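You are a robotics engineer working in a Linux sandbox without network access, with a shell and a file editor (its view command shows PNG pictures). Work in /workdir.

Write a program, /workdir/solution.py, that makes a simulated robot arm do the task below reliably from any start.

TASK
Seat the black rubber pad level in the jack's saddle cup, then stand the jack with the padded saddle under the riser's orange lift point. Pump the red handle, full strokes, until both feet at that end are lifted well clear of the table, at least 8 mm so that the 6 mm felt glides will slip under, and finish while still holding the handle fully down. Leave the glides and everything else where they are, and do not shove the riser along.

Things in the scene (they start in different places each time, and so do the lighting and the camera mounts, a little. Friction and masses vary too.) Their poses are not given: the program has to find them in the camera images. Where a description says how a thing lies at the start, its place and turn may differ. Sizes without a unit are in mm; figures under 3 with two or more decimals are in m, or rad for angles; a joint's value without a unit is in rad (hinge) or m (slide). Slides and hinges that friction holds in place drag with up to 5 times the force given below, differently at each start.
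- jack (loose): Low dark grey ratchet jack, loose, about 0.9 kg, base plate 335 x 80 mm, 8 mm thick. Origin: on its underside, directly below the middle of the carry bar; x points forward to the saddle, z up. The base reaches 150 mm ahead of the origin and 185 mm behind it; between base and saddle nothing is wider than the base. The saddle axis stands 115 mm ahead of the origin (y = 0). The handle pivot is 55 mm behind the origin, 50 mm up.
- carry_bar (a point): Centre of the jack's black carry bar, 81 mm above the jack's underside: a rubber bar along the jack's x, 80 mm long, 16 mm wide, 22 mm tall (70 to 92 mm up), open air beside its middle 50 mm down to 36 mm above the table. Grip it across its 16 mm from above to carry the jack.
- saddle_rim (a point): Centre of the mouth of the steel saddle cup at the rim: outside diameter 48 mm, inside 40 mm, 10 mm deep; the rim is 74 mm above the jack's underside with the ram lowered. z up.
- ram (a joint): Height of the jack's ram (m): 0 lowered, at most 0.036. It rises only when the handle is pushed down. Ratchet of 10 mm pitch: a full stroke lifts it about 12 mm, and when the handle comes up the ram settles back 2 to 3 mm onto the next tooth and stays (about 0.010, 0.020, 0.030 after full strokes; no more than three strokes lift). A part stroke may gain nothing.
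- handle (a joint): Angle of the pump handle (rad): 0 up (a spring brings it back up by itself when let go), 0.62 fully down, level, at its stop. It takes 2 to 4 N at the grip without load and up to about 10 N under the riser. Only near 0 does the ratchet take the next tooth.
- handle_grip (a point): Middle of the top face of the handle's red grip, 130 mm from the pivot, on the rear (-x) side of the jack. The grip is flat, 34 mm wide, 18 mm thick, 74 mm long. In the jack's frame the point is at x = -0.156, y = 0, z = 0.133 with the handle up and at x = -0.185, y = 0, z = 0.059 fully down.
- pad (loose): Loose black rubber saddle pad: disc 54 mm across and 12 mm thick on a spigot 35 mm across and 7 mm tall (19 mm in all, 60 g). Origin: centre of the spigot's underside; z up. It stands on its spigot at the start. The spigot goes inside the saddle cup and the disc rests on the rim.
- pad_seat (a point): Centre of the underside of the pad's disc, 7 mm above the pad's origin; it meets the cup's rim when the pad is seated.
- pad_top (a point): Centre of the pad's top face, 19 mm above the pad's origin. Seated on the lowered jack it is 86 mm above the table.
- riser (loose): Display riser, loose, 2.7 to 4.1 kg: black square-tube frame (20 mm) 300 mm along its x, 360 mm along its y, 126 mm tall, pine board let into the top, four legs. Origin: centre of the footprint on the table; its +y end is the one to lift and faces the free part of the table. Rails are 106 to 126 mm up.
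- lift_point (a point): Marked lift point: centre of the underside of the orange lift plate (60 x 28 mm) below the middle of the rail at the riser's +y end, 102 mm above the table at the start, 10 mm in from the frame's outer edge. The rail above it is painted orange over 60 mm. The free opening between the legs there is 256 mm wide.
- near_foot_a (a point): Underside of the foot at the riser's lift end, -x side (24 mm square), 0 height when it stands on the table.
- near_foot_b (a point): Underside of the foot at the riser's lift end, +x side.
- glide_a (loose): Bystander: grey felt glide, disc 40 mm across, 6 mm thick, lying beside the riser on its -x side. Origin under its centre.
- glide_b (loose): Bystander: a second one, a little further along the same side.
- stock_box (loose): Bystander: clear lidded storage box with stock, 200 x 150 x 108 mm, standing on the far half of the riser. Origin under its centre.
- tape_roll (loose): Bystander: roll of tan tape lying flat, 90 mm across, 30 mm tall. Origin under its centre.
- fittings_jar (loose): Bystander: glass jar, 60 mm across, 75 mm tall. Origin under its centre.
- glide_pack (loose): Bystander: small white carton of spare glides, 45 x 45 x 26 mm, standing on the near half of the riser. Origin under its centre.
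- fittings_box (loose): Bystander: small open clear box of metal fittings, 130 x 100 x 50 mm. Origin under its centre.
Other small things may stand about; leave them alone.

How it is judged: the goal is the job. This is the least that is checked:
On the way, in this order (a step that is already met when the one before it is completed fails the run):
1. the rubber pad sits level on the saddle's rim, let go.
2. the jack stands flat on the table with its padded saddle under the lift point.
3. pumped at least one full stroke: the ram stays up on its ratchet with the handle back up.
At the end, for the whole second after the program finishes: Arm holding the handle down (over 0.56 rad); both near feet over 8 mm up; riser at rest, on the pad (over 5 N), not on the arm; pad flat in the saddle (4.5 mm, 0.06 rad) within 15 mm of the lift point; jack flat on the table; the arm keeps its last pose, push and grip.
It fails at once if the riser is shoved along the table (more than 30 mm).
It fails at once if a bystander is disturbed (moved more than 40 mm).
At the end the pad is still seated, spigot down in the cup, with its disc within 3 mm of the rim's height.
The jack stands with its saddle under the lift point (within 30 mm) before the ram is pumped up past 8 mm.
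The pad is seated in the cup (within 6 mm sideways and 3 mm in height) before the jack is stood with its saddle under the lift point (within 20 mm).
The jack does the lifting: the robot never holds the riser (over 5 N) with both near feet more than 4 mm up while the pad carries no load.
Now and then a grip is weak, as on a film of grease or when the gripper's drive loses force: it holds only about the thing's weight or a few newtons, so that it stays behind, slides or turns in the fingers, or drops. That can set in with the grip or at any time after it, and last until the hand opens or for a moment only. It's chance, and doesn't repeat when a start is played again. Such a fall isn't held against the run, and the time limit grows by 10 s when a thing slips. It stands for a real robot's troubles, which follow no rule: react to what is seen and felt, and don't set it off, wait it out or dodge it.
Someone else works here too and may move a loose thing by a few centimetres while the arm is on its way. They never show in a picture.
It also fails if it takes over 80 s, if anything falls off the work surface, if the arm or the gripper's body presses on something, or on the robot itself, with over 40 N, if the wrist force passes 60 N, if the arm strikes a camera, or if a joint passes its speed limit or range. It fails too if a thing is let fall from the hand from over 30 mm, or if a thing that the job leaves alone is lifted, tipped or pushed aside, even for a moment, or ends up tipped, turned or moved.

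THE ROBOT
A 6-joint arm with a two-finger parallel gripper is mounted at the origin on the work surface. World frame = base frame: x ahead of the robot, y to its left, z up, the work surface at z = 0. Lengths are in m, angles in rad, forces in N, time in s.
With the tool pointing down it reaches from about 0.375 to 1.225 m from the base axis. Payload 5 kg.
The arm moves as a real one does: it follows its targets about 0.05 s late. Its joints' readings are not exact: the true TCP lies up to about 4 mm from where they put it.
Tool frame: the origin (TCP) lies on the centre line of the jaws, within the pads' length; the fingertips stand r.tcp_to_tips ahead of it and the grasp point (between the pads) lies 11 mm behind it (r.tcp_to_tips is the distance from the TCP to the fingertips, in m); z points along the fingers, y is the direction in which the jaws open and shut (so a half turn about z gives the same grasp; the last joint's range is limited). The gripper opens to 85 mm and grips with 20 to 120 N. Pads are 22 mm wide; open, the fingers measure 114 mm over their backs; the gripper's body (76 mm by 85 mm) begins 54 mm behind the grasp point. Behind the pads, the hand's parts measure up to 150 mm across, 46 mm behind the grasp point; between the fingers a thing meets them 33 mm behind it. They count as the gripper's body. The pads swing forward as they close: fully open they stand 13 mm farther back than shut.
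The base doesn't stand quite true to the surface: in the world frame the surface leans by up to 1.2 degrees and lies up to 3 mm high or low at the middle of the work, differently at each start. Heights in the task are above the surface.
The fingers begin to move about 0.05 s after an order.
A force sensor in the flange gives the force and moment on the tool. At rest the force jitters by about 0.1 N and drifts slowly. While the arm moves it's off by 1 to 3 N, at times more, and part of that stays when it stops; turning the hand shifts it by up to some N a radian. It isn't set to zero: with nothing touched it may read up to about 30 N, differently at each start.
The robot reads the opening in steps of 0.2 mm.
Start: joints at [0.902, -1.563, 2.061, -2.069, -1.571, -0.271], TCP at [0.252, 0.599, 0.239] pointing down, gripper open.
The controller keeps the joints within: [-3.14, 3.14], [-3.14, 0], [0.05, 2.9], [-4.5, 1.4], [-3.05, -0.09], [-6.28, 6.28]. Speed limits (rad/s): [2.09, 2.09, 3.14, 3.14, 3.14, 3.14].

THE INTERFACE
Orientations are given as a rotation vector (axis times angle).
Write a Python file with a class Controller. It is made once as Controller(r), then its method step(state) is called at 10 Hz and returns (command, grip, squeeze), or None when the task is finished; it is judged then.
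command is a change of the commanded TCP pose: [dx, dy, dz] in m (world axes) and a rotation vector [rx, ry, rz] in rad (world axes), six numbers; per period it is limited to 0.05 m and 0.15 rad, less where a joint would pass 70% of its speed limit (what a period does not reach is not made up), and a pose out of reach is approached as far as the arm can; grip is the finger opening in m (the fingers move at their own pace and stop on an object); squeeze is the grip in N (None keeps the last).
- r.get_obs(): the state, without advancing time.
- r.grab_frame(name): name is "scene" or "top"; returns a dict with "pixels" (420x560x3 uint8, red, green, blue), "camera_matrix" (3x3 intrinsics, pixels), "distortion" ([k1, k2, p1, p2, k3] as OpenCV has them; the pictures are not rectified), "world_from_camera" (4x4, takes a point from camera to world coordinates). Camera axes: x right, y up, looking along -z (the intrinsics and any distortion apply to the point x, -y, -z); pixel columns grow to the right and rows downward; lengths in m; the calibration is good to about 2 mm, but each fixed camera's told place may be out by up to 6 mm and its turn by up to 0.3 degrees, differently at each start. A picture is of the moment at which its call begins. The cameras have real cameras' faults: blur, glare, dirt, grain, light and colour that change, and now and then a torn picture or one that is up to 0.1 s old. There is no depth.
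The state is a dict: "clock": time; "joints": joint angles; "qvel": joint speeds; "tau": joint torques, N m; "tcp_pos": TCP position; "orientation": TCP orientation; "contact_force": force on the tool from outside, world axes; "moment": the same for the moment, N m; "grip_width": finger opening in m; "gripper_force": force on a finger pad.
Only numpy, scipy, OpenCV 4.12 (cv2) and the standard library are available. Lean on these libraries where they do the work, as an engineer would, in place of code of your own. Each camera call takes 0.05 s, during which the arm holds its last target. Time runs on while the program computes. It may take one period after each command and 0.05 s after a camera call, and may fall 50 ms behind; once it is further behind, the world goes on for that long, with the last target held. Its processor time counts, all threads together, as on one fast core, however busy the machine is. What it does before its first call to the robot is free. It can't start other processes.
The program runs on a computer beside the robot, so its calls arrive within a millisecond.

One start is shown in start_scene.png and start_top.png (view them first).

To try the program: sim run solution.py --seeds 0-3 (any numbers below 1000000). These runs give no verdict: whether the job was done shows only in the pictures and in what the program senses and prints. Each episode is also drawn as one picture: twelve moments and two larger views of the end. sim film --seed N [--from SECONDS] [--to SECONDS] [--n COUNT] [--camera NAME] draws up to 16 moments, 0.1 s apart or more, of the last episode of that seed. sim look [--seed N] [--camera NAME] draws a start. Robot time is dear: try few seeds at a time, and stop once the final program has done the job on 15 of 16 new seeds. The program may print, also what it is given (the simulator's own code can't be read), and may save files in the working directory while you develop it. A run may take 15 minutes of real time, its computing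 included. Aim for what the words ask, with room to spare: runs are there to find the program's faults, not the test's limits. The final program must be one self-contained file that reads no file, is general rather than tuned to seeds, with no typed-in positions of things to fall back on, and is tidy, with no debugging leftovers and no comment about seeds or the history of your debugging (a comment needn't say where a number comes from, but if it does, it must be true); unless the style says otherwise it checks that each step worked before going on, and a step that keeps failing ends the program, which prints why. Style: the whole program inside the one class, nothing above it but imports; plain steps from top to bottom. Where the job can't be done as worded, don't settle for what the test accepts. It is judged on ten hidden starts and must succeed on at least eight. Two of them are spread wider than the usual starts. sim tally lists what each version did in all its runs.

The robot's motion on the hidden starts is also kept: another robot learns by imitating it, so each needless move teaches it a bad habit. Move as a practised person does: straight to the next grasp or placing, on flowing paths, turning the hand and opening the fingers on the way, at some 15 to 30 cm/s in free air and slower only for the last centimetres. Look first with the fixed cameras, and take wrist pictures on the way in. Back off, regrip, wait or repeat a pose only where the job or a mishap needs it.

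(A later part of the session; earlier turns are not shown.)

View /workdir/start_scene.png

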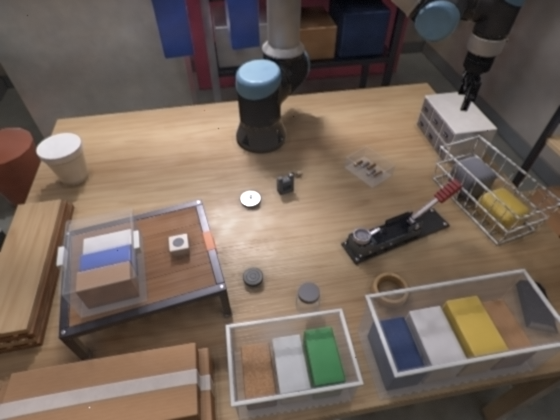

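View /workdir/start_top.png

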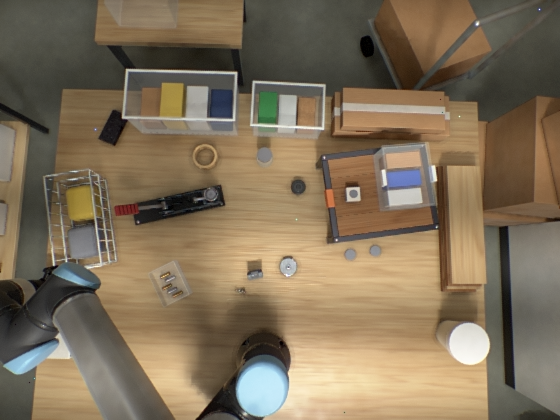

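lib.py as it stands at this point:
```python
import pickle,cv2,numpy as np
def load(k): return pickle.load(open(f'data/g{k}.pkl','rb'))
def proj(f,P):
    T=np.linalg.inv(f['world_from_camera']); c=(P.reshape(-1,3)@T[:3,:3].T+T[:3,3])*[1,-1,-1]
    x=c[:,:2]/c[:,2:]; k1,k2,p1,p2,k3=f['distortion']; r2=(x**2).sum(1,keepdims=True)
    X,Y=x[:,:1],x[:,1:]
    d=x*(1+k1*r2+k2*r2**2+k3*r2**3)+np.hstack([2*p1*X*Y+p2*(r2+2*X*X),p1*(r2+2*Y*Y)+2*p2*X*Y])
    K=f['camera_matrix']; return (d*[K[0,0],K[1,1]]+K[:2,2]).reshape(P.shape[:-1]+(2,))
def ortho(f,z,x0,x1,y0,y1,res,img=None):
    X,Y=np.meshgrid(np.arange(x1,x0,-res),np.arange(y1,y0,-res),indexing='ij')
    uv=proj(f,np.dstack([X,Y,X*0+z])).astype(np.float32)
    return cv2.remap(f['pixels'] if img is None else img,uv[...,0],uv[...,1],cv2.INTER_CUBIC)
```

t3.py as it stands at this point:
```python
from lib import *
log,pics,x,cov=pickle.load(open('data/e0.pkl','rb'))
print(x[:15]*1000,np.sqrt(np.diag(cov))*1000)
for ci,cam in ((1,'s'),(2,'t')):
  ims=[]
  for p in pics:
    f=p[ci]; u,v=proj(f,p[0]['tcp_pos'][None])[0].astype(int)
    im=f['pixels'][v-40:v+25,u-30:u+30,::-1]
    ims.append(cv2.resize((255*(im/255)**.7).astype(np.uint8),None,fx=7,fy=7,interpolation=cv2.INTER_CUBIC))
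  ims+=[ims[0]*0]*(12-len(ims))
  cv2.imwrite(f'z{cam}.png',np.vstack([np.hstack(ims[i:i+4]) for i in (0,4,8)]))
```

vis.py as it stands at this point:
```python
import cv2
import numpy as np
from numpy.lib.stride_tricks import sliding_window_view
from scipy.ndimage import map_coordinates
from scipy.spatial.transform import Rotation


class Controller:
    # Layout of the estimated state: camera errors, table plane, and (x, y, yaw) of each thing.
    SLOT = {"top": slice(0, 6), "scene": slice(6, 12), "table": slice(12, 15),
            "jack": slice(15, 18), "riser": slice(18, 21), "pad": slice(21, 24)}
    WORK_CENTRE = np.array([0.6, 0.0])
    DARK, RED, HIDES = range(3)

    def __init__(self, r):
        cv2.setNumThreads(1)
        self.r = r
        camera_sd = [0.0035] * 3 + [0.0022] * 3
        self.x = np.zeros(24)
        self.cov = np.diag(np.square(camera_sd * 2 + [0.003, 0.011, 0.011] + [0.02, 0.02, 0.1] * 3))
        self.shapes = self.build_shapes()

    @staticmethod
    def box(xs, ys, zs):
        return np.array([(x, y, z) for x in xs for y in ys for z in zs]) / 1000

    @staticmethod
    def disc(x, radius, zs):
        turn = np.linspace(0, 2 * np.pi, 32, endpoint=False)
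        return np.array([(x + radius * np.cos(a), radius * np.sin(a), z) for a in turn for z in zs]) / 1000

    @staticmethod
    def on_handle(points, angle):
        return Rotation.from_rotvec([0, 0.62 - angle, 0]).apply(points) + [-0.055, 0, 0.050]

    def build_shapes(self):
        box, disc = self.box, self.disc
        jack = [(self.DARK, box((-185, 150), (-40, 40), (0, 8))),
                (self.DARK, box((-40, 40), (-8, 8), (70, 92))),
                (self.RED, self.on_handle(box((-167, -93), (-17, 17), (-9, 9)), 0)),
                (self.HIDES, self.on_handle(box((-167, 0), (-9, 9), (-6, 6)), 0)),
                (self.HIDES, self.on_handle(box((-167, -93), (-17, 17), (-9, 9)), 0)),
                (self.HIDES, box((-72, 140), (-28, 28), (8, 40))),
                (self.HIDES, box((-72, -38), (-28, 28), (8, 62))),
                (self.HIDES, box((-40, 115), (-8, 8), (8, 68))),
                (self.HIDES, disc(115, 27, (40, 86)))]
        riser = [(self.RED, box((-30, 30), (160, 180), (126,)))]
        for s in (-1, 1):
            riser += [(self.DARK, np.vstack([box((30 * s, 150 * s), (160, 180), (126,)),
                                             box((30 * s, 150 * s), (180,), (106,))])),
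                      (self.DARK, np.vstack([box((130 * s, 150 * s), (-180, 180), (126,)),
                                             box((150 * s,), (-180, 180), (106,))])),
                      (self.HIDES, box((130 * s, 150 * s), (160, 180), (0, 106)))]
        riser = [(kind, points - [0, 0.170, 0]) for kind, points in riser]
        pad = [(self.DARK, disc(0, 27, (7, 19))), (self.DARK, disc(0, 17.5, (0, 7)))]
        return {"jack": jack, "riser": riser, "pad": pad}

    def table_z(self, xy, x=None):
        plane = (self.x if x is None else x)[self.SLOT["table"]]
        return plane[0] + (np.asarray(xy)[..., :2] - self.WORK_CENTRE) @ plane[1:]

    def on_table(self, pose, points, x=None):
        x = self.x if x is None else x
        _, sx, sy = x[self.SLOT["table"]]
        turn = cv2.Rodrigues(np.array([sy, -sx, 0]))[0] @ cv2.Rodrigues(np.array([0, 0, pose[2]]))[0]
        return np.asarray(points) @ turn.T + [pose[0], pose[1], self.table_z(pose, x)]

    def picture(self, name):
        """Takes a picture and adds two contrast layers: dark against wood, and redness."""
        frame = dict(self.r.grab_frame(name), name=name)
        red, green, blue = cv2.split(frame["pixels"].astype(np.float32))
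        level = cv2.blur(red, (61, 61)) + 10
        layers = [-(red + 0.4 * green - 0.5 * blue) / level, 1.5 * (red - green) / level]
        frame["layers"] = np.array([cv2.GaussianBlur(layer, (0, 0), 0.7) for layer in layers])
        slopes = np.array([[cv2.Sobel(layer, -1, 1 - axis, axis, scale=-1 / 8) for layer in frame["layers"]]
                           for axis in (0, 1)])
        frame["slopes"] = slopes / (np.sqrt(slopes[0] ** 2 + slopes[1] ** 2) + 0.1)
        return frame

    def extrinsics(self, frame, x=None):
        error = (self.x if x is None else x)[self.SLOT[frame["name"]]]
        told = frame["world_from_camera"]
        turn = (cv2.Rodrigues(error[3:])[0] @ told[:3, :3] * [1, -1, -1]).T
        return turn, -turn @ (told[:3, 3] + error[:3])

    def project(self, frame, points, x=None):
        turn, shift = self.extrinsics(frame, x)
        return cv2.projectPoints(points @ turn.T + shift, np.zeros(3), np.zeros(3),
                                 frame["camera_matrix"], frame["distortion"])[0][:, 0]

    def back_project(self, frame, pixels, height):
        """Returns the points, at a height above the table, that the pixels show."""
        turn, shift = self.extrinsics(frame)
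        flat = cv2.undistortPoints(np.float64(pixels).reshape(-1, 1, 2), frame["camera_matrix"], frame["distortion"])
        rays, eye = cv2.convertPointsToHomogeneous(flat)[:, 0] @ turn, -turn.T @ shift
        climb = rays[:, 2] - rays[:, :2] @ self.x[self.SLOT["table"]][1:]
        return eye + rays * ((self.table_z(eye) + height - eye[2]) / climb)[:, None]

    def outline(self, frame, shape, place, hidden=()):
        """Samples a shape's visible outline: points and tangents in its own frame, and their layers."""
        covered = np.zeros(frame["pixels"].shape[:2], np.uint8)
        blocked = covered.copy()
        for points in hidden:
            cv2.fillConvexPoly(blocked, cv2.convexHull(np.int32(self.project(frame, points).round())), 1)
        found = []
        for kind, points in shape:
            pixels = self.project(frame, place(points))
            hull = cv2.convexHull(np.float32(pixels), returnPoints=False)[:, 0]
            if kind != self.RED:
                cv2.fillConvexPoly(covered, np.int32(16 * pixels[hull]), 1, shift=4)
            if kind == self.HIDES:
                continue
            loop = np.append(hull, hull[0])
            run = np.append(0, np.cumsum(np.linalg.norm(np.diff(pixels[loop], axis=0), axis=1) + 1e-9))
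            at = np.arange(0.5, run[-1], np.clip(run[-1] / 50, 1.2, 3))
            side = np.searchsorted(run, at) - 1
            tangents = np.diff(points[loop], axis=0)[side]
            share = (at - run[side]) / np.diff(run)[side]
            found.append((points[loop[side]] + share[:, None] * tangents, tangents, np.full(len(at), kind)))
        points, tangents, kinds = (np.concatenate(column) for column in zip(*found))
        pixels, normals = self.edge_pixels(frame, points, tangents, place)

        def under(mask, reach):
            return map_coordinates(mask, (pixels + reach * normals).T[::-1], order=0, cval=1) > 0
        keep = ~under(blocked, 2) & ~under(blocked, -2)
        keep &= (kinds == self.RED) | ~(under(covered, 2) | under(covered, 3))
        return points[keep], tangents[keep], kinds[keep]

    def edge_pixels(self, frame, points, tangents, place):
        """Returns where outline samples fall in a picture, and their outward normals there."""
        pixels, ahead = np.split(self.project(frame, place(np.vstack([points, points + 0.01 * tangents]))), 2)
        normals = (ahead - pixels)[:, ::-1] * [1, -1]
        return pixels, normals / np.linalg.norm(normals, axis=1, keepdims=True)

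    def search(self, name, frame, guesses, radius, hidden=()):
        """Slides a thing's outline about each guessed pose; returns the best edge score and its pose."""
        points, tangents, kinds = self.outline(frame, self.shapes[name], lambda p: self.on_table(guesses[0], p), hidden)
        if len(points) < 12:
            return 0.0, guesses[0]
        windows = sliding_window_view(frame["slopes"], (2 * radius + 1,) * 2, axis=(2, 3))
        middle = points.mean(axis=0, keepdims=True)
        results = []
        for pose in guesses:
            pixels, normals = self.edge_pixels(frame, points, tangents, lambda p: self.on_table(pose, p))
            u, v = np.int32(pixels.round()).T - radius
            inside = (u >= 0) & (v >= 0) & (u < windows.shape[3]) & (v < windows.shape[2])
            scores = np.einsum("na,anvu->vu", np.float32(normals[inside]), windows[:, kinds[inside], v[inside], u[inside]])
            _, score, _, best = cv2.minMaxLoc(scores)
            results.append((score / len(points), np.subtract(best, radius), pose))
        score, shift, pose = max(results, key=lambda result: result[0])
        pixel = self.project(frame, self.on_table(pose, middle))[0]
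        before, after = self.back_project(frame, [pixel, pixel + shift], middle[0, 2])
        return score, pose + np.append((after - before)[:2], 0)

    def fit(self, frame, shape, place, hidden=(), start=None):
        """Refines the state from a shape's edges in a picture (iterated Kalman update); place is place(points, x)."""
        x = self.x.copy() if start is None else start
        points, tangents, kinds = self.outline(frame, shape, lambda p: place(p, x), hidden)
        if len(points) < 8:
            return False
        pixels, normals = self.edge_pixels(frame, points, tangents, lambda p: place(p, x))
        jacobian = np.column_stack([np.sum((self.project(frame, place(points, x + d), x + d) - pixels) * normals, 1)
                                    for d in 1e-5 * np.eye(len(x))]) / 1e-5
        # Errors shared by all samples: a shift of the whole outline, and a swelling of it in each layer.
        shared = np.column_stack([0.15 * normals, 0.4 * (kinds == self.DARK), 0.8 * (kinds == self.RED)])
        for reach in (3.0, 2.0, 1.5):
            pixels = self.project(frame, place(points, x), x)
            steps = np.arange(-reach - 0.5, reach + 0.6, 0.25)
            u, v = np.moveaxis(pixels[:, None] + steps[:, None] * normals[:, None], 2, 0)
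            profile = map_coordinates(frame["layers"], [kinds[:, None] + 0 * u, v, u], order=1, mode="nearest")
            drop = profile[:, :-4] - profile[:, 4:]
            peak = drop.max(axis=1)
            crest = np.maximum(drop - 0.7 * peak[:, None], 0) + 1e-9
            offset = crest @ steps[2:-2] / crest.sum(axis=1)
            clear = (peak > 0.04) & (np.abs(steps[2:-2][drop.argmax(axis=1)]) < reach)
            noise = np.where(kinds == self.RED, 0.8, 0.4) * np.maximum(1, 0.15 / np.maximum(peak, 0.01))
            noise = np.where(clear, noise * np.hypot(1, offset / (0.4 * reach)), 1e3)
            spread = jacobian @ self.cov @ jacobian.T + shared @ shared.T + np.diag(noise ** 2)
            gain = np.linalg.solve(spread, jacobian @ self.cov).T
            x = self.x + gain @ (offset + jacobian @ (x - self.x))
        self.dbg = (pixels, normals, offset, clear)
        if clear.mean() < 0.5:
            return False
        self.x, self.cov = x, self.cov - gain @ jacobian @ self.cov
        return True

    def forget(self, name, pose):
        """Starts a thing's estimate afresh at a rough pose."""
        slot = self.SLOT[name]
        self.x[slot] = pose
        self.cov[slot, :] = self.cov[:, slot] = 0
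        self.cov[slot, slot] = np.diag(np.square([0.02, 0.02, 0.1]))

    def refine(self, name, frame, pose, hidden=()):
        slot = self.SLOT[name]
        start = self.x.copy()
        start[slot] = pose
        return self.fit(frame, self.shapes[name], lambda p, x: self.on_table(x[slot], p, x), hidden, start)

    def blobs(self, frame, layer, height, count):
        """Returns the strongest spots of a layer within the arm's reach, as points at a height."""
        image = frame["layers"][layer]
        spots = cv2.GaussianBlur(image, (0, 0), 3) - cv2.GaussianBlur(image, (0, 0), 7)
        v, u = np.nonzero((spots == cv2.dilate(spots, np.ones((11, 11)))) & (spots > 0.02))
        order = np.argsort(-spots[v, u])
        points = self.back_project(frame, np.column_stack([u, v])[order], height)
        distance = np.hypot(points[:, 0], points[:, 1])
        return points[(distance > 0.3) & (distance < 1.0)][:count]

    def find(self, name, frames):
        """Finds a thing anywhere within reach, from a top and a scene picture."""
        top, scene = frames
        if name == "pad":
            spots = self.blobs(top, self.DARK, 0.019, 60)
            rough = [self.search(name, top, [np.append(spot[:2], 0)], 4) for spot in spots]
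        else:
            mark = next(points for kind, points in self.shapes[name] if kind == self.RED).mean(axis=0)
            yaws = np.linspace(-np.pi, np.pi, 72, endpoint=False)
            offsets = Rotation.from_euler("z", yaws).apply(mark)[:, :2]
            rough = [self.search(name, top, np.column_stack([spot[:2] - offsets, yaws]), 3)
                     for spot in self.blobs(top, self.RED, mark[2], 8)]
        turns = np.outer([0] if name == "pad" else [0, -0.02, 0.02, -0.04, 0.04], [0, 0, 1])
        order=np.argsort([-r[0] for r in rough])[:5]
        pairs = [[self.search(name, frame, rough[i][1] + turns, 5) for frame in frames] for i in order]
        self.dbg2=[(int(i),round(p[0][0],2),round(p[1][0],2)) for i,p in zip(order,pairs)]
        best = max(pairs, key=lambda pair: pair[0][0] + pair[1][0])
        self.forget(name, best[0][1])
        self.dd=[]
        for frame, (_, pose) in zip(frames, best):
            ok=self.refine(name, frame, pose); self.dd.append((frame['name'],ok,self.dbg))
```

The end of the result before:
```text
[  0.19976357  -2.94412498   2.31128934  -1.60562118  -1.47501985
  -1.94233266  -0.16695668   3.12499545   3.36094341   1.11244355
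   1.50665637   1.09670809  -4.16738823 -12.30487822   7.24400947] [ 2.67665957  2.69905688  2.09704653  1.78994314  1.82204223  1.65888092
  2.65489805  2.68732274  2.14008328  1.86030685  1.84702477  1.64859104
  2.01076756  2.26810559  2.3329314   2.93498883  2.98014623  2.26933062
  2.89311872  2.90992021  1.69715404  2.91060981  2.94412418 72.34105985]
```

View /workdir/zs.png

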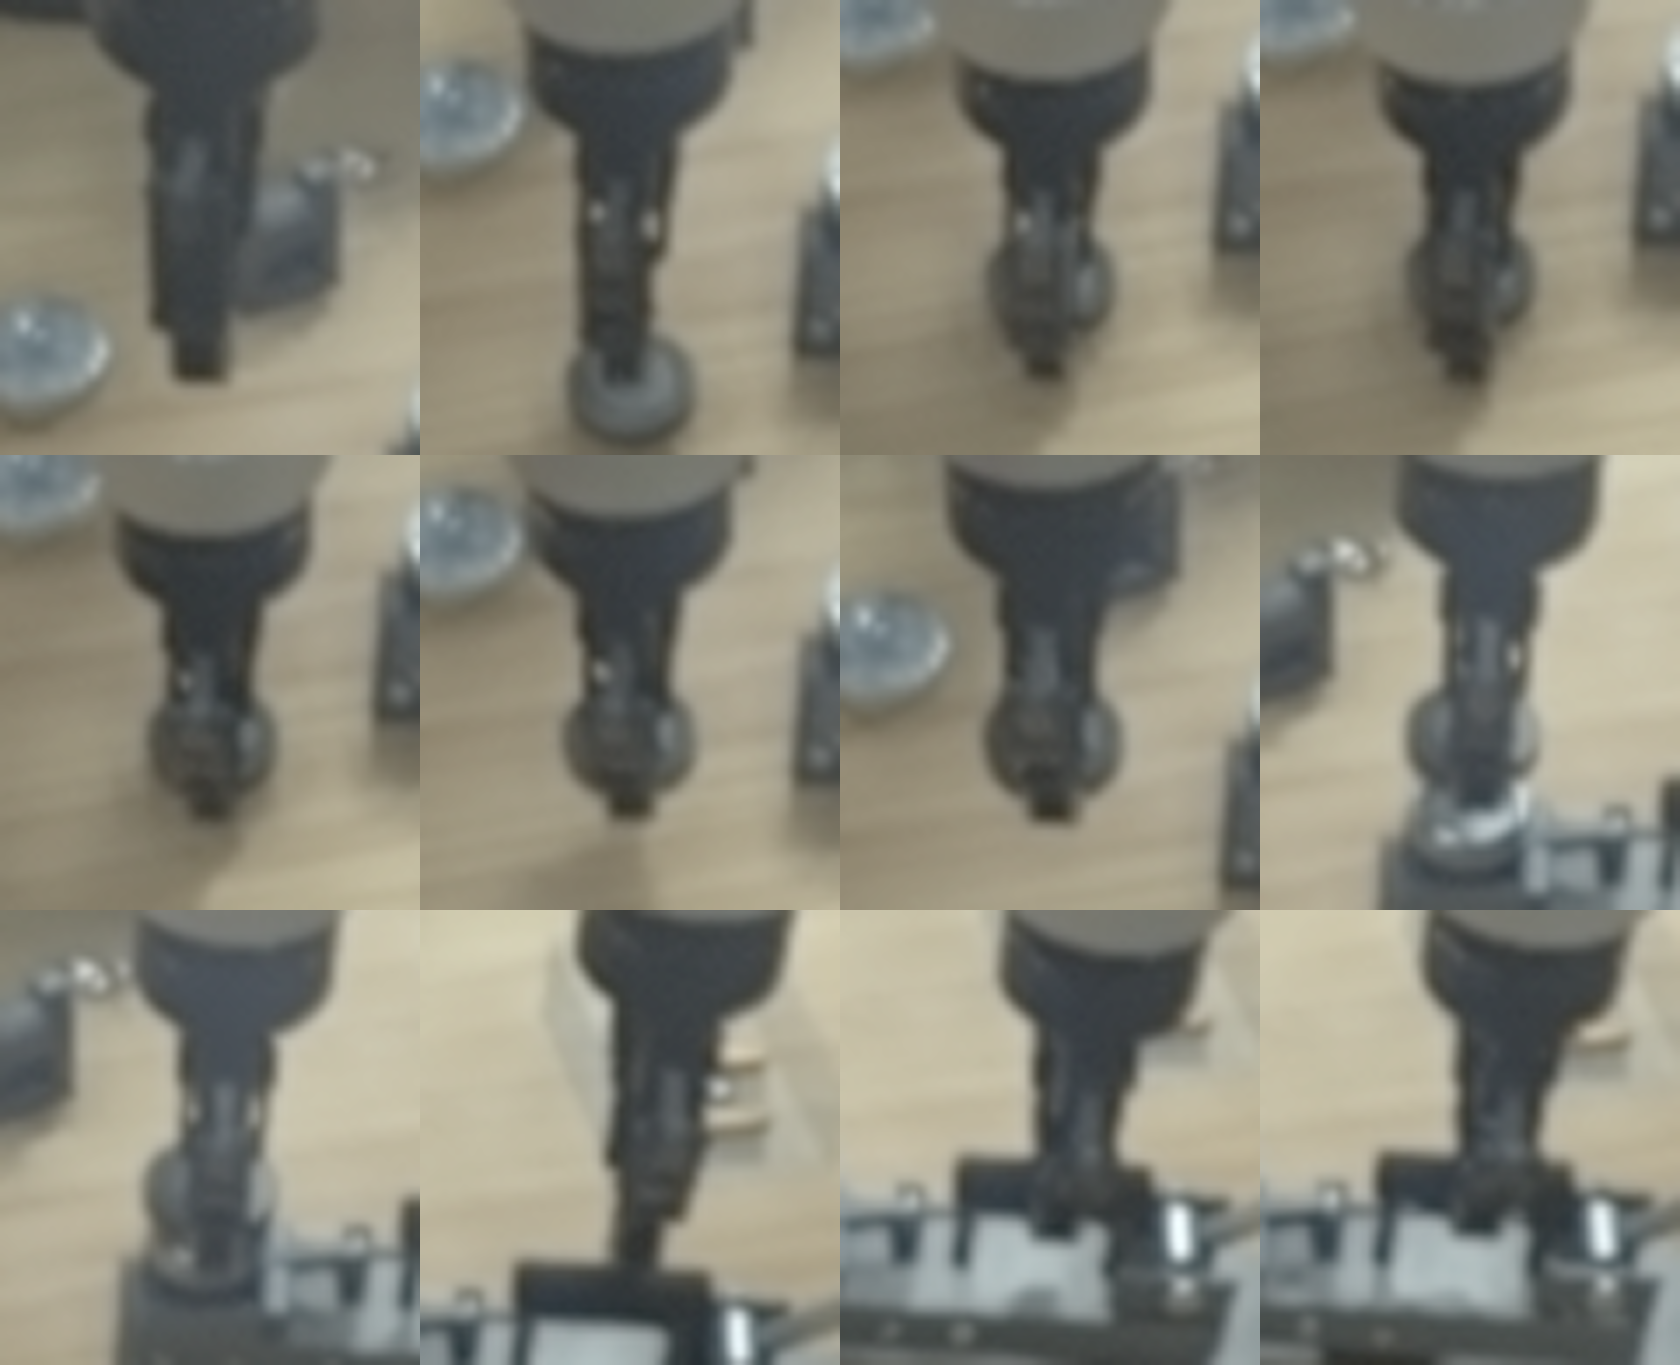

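```bash
cd /workdir; python3 - <<'E'
s=open('exp1.py').read()
a=s.index("        P=lambda")
s=s[:a]+'''        for p,yaw,w,T in (([.72,.2,.2],1.57,.085,2.5),([.72,.2,.2],0,.085,1.5),([.6,-.03,.2],0,.053,1.2),([.6,-.03,.09],0,.085,1),([.6,-.03,.09],.8,.053,1),([.6,-.03,.09],1.57,.085,1),([.6,-.03,.09],1.57,.053,.4),([.6,-.03,.09],1.57,0,.6),([.6,-.03,.15],2.3,.085,1),([.42,-.08,.18],1.57,.085,1.2),([.62,.05,.18],1.57,.085,1.2),([.68,-.08,.18],1.2,.07,1.2)):
            s.grip=w; yield from s.to(np.array(p),yaw,T); yield from s.wait(2); s.snap()
'''
open('exp2.py','w').write(s)
E
sim run exp2.py --seeds 5; sed -i 's/e0.pkl/e1.pkl/; s/\[0\].astype(int)/[0].astype(int) if ci==1 else proj(f,p[0]["tcp_pos"][None]+[0,0,.36])[0].astype(int)+[0,8]/' t3.py; python3 t3.py
```

View /workdir/zs.png

View /workdir/zt.png

```text
seed 5: ran (19.13 s, 0.33 s of it while the program computed)
  peaks (forces smoothed over 0.04 s; joint_speed as a share of its limit): {'wrist_N': 1.62, 'joint_speed': 0.47}
seed 5 drawn, picture: /workdir/pics/film_19_5.png
1 run
[-8.92343190e-01 -2.16329197e-01  4.17096200e+00 -6.40111288e-01
 -3.83457607e-01  2.88164581e+00  1.00766213e+00  5.52339260e-03
 -7.87680647e-03  2.54782781e-02  2.14139094e-01 -2.92761825e+00
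 -3.05859830e+00  1.84715466e+00  1.42257174e+01] [ 2.68104736  2.70595502  2.10146296  1.79796053  1.84552156  1.66586246
  2.66376656  2.69095164  2.18460698  1.85483784  1.85554254  1.65082297
  2.02366085  2.41520273  2.27979527  2.96582175  3.01745737  2.3327051
  2.92964871  2.92155129  1.73597836  2.9244834   2.93672681 72.74845409]
```

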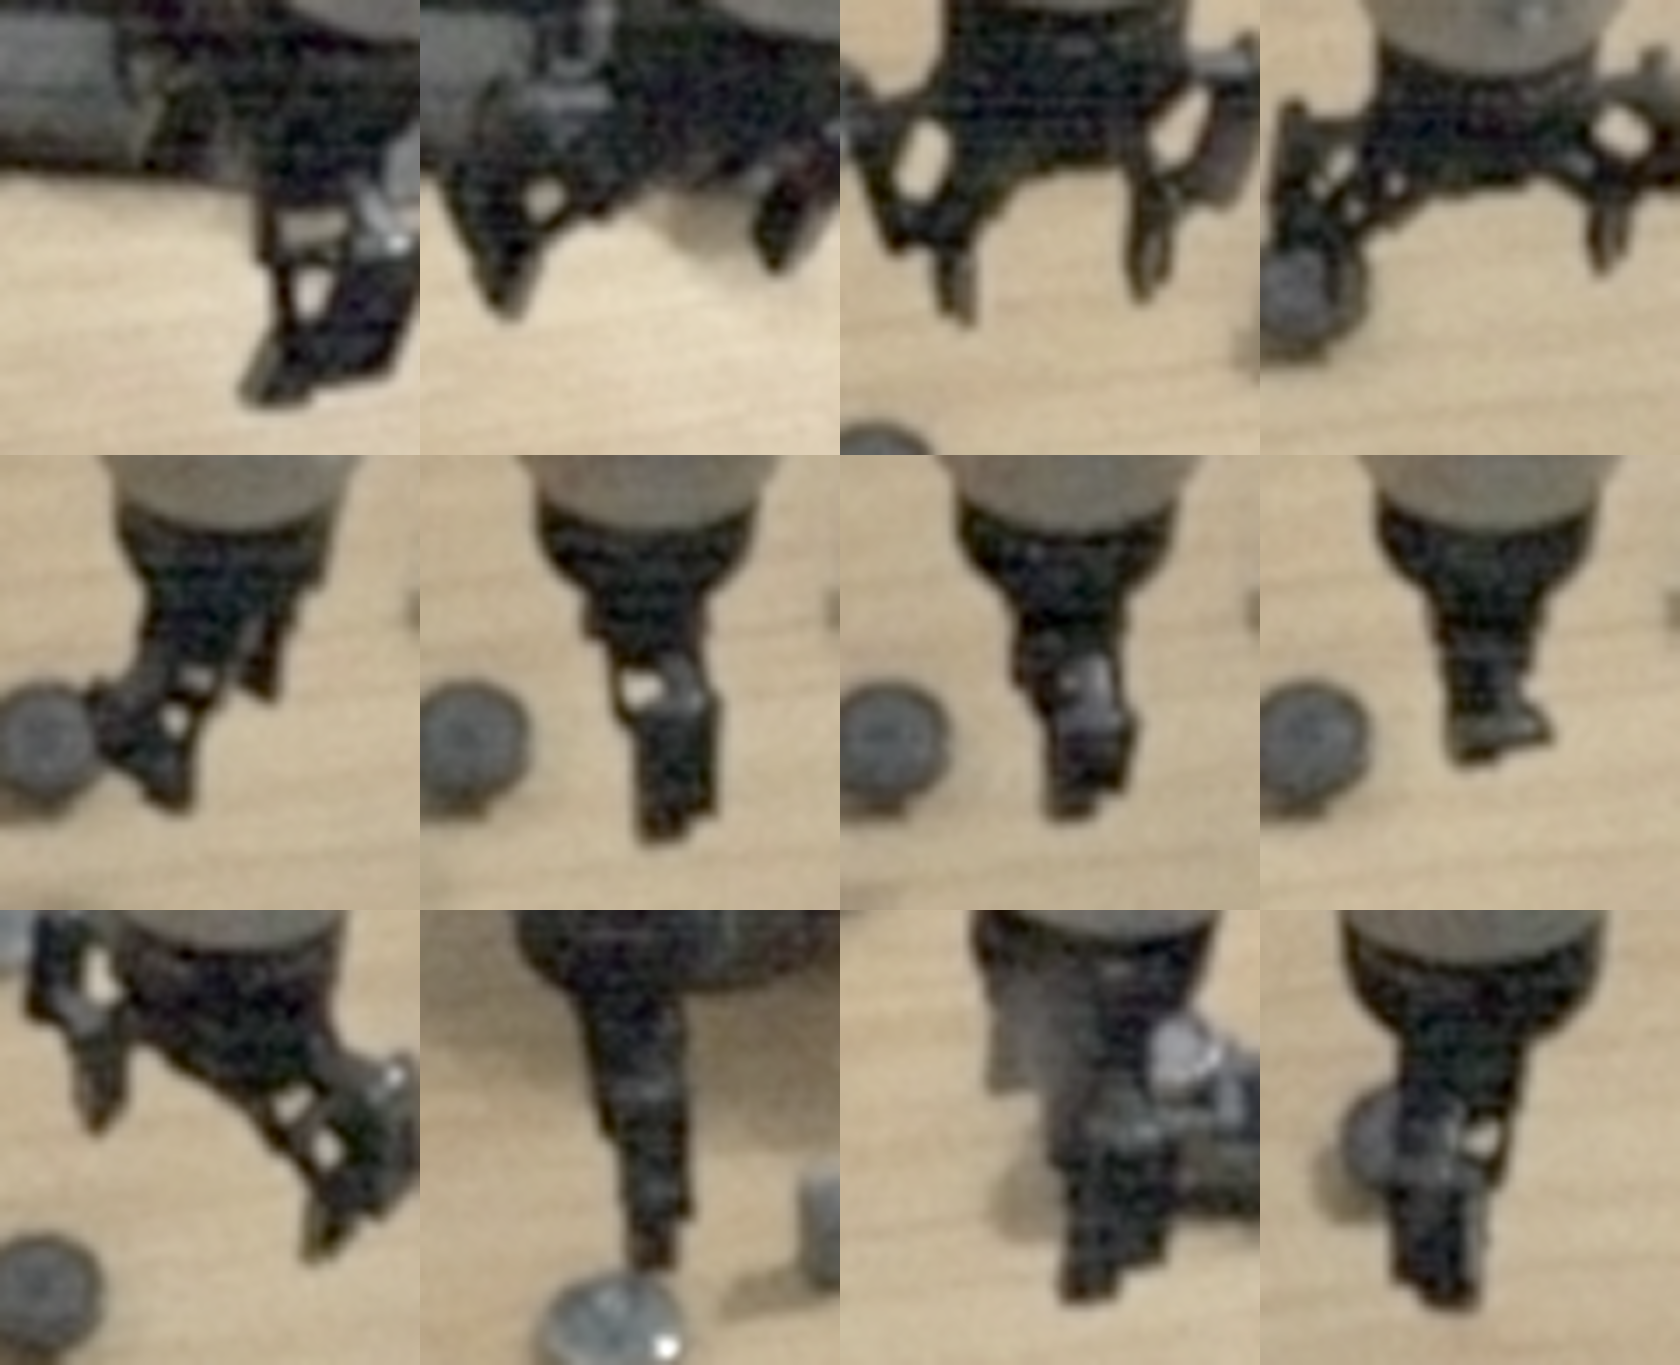

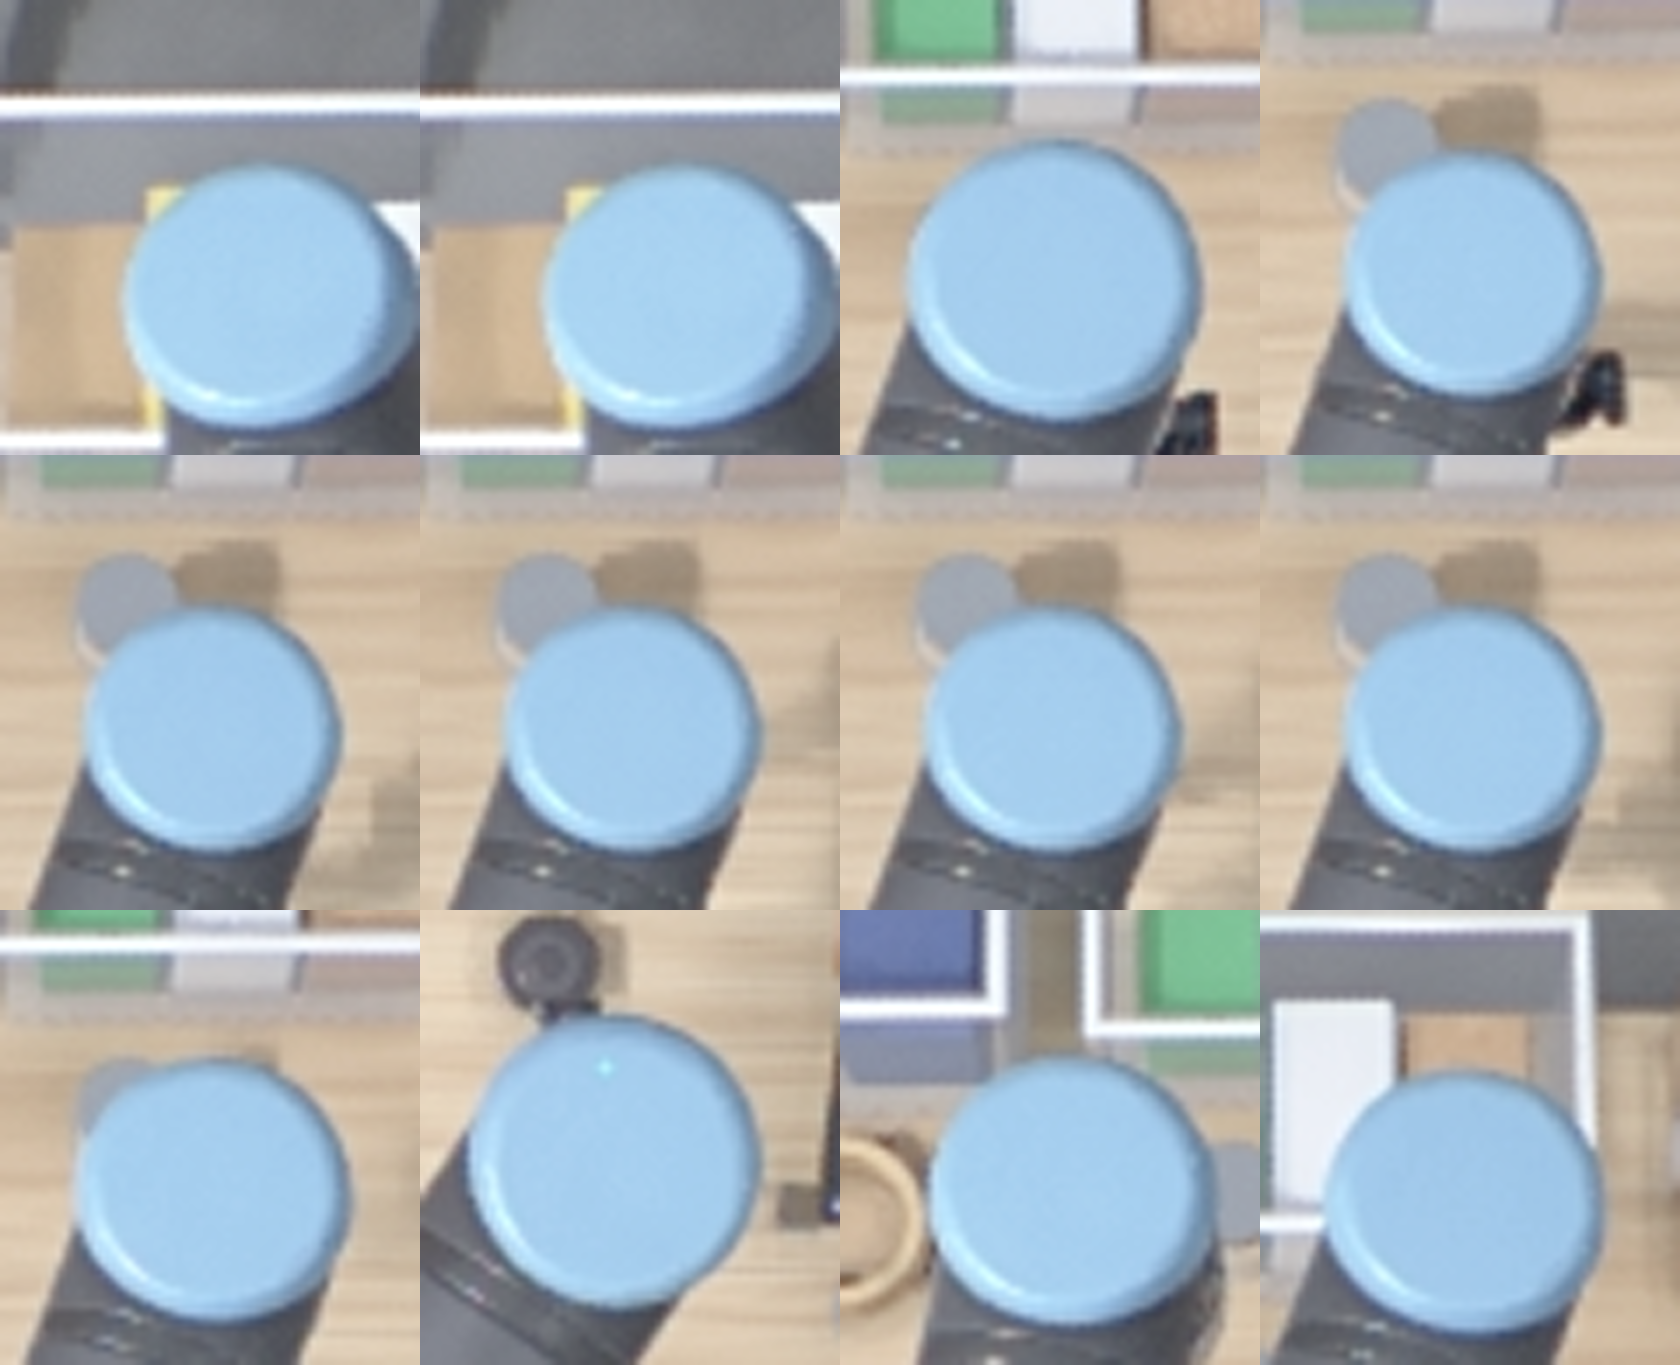

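```bash
cd /workdir; python3 - <<'E'
s=open('vis.py').read()
s=s.replace("DARK, RED, HIDES = range(3)","DARK, RED, BLUE, HIDES = range(4)")
s=s.replace("1.5 * (red - green) / level]","1.5 * (red - green) / level, (blue - red) / level]")
s=s.replace("-(red + 0.4 * green - 0.5 * blue)","-(0.7 * red + 0.5 * green - 0.3 * blue)")
s=s.replace("0.4 * (kinds == self.DARK), 0.8 * (kinds == self.RED)]","np.full(len(points), 0.4)]")
s=s.replace("np.where(kinds == self.RED, 0.8, 0.4)","np.where(kinds == self.RED, 8, 0.4)")
open('vis.py','w').write(s)
E
cat > cal.py <<'E'
from lib import *
from vis import Controller
from scipy.spatial.transform import Rotation
from scipy.linalg import block_diag
np.set_printoptions(precision=1,suppress=True,linewidth=200)
class R:
    def grab_frame(s,n): return s.f
def back(w): return 57.15*(0.995-np.sqrt(1-(w/2/57.15-0.102)**2))
G=np.array([46,335,365,40,375, 7,8,11.])  # r,h0,h1,r2,h2, t,tip,halfwidth
def shapes(c,G,w):
    cap=[(c.BLUE,np.vstack([c.disc(0,G[0],(-G[1],-G[2])),c.disc(0,G[3],(-G[4],))]))]
    tip=G[6]-back(w); h=[]
    for s in(-1,1):
        h+=[(c.DARK,c.box((-G[7],G[7]),(s*w/2,s*(w/2+G[5])),(tip,tip-36))),
            (c.HIDES,np.vstack([c.box((-19,19),(s*(w/2+2),s*(w/2+18)),(tip-38,)),c.box((-19,19),(0,s*min(w/2+40,68)),(-70,-90))]))]
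    return cap,h
from scipy.optimize import least_squares
from scipy.ndimage import map_coordinates
sets=[]
for e,k,use in (('e0',1,[0,5,6,7,9]),('e1',5,range(12))):
    log,pics,_,_=pickle.load(open(f'data/{e}.pkl','rb'))
    r=R(); c=Controller(r); fr=[]
    for n in('top','scene'): r.f=load(k)[0][n][0]; fr.append(c.picture(n))
    for n in('jack','riser','pad'): c.find(n,fr)
    views=[]
    for i in use:
        o,fs,ft=pics[i]
        r.f=fs; a=c.picture('scene'); r.f=ft; b=c.picture('top')
        views+=[(o,a,0),(o,b,0)]+([(o,a,1)] if (e,i) not in(('e0',7),('e0',9),('e1',9)) else [])
    sets.append((c,c.x.copy(),np.linalg.cholesky(np.linalg.inv(c.cov[:15,:15])).T,views))
def place(o,arm): 
    Rm=Rotation.from_rotvec(arm[3:])*Rotation.from_rotvec(o['orientation'])
    return lambda p:Rm.apply(p)+o['tcp_pos']+arm[:3]
P=np.r_[G,np.zeros(42)]
for it,reach in enumerate((5,4,3,2,2,1.5,1.5)):
    obs=[]
    for si,(c,x0,L,views) in enumerate(sets):
        q=P[8+21*si:8+21*si+21]/1000; x=x0.copy(); x[:15]+=q[:15]; c.x=x
        for o,f,which in views:
            w=o['grip_width']*1000; sh=shapes(c,P[:8],w)[which]; pl=place(o,q[15:])
            pts,tan,kinds=c.outline(f,sh,pl)
            if len(pts)<4: continue
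            J=[]
            if which==0:
                z=-pts[:,2]*1000; rad=np.hypot(pts[:,0],pts[:,1]); u=pts[:,:2]/rad[:,None]
                W=np.array([np.interp(z,P[[1,2,4]],e) for e in np.eye(3)]); D=np.zeros((8,len(pts),3))
                D[0,:,:2]=u*(W[0]+W[1])[:,None]; D[3,:,:2]=u*W[2][:,None]; D[1,:,2]=-W[0];D[2,:,2]=-W[1];D[4,:,2]=-W[2]
            else:
                D=np.zeros((8,len(pts),3)); D[5,:,1]=np.sign(pts[:,1])*(abs(pts[:,1])*1000-w/2)/P[5]; D[6,:,2]=1; D[7,:,0]=pts[:,0]*1000/P[7]
            px,nn=c.edge_pixels(f,pts,tan,pl); steps=np.arange(-reach-.5,reach+.6,.25)
            u,v=np.moveaxis(px[:,None]+steps[:,None]*nn[:,None],2,0)
            pr=map_coordinates(f['layers'],[kinds[:,None]+0*u,v,u],order=1,mode='nearest'); dr=pr[:,:-4]-pr[:,4:]; pk=dr.max(1)
            cr=np.maximum(dr-.7*pk[:,None],0)+1e-9; off=cr@steps[2:-2]/cr.sum(1); ok=(pk>.08)&(abs(steps[2:-2][dr.argmax(1)])<reach)
            obs.append((si,o,f,pts[ok],D[:,ok],nn[ok],(px+off[:,None]*nn)[ok],which,px))
    P0=P.copy()
    def res(P,split=False):
        out=[]
        for si,o,f,pts,D,nn,m,which,_ in obs:
            if len(pts)==0: out.append(np.zeros(0)); continue
            c,x0,L,_=sets[si]; q=P[8+21*si:8+21*si+21]/1000; x=x0.copy(); x[:15]+=q[:15]
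            out.append(((c.project(f,place(o,q[15:])(pts+np.tensordot((P-P0)[:8]/1000,D,1)),x)-m)*nn).sum(1)/.8)
        if split: return out
        for si,(c,x0,L,_) in enumerate(sets):
            q=P[8+21*si:8+21*si+21]/1000; out+=[L@q[:15],q[15:]/[.0015,.0015,.0015,.003,.003,.003]]
        return np.concatenate(out+[(P[:8]-G)/[5,20,20,5,20,3,3,2]])
    P=least_squares(res,P,loss='soft_l1').x; print(P[:8])
for si in(0,1): print(sets[si][1][:15]*1000+P[8+21*si:23+21*si],P[23+21*si:29+21*si])
print([(ob[2]['name'][0],ob[7],len(r),round(float(r.mean()*.8),2),round(float(r.std()*.8),2)) for ob,r in zip(obs,res(P,True)) if len(r)])
ims=[]
for ob in obs:
    if ob[2]['name']=='top':continue
    u,v=ob[8].mean(0).astype(int); im=cv2.resize(cv2.getRectSubPix(ob[2]['pixels'][:,:,::-1].copy(),(61,61),(int(u),int(v))),None,fx=5,fy=5,interpolation=cv2.INTER_CUBIC)
    for q in ob[8]: cv2.circle(im,tuple(np.int32((q-[u-30,v-30]+.5)*5)),1,(0,255,0),-1)
    ims.append(im)
ims+=[ims[0]*0]*(30-len(ims)); cv2.imwrite('z.png',np.vstack([np.hstack(ims[i:i+6]) for i in range(0,30,6)]))
E
OMP_NUM_THREADS=1 python3 cal.py
```

View /workdir/z.png

```text
[ 43.2 316.2 361.9  40.9 376.8   8.6  11.1   9.5]
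[ 44.9 312.1 318.   31.9 385.7   9.    8.7   9.5]
[ 46.  314.6 313.1  25.8 391.7   9.1   8.7   9.3]
[ 46.  318.1 312.8  23.4 393.4   9.3   9.5   9.3]
[ 46.  323.2 309.8  21.9 395.2   9.5  10.2   9.3]
[ 45.6 325.6 304.9  23.  394.4   9.4  10.5   9.4]
[ 45.4 327.9 297.1  23.8 394.8   9.5  10.2   9.3]
[  3.1  -3.9   4.5  -4.3  -3.7  -0.7   5.2   0.9   4.   -1.9   0.5   1.   -4.8 -10.6   1.8] [-0.7  0.5 -0.2  1.6 -1.1 -0.5]
[ 1.5 -2.1  5.4 -0.6 -2.3  9.4 -0.8  2.2  0.7  0.2 -6.4  2.3 -3.2 15.1 13. ] [-0.3 -0.1 -0.3 -0.1  1.4 -1.8]
[('s', 0, 8, -0.07, 0.19), ('t', 0, 49, 0.09, 0.33), ('s', 1, 24, -0.1, 0.18), ('s', 0, 10, -0.23, 0.41), ('t', 0, 50, 0.08, 0.32), ('s', 1, 13, 0.14, 0.2), ('s', 0, 10, -0.14, 0.22), ('t', 0, 50, 0.03, 0.26), ('s', 1, 13, 0.07, 0.18), ('s', 0, 9, 0.1, 0.32), ('t', 0, 47, -0.01, 0.25), ('s', 0, 3, -0.24, 0.58), ('t', 0, 45, 0.12, 0.49), ('t', 0, 22, 0.02, 0.39), ('s', 1, 20, -0.1, 0.38), ('t', 0, 22, 0.01, 0.34), ('s', 1, 38, -0.01, 0.4), ('s', 0, 9, -0.14, 0.44), ('t', 0, 34, 0.06, 0.37), ('s', 1, 35, -0.19, 0.51), ('s', 0, 17, -0.33, 0.4), ('t', 0, 47, 0.18, 0.34), ('s', 1, 19, -0.4, 0.55), ('s', 0, 18, -0.37, 0.38), ('t', 0, 46, 0.15, 0.33), ('s', 1, 25, 0.14, 0.4), ('s', 0, 18, -0.34, 0.39), ('t', 0, 47, 0.16, 0.35), ('s', 1, 20, 0.13, 0.26), ('s', 0, 18, -0.39, 0.39), ('t', 0, 47, 0.15, 0.36), ('s', 1, 20, 0.12, 0.2), ('s', 0, 17, -0.4, 0.37), ('t', 0, 47, 0.16, 0.34), ('s', 1, 15, -0.01, 0.34), ('s', 0, 14, -0.28, 0.3), ('t', 0, 45, 0.1, 0.42), ('s', 1, 34, -0.11, 0.33), ('s', 0, 11, -0.25, 0.37), ('t', 0, 50, -0.04, 0.27), ('s', 0, 11, -0.2, 0.46), ('t', 0, 33, 0.13, 0.33), ('s', 1, 29, -0.01, 0.45), ('s', 0, 15, -0.37, 0.29), ('t', 0, 26, -0.05, 0.39), ('s', 1, 18, -0.0, 0.28)]
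```

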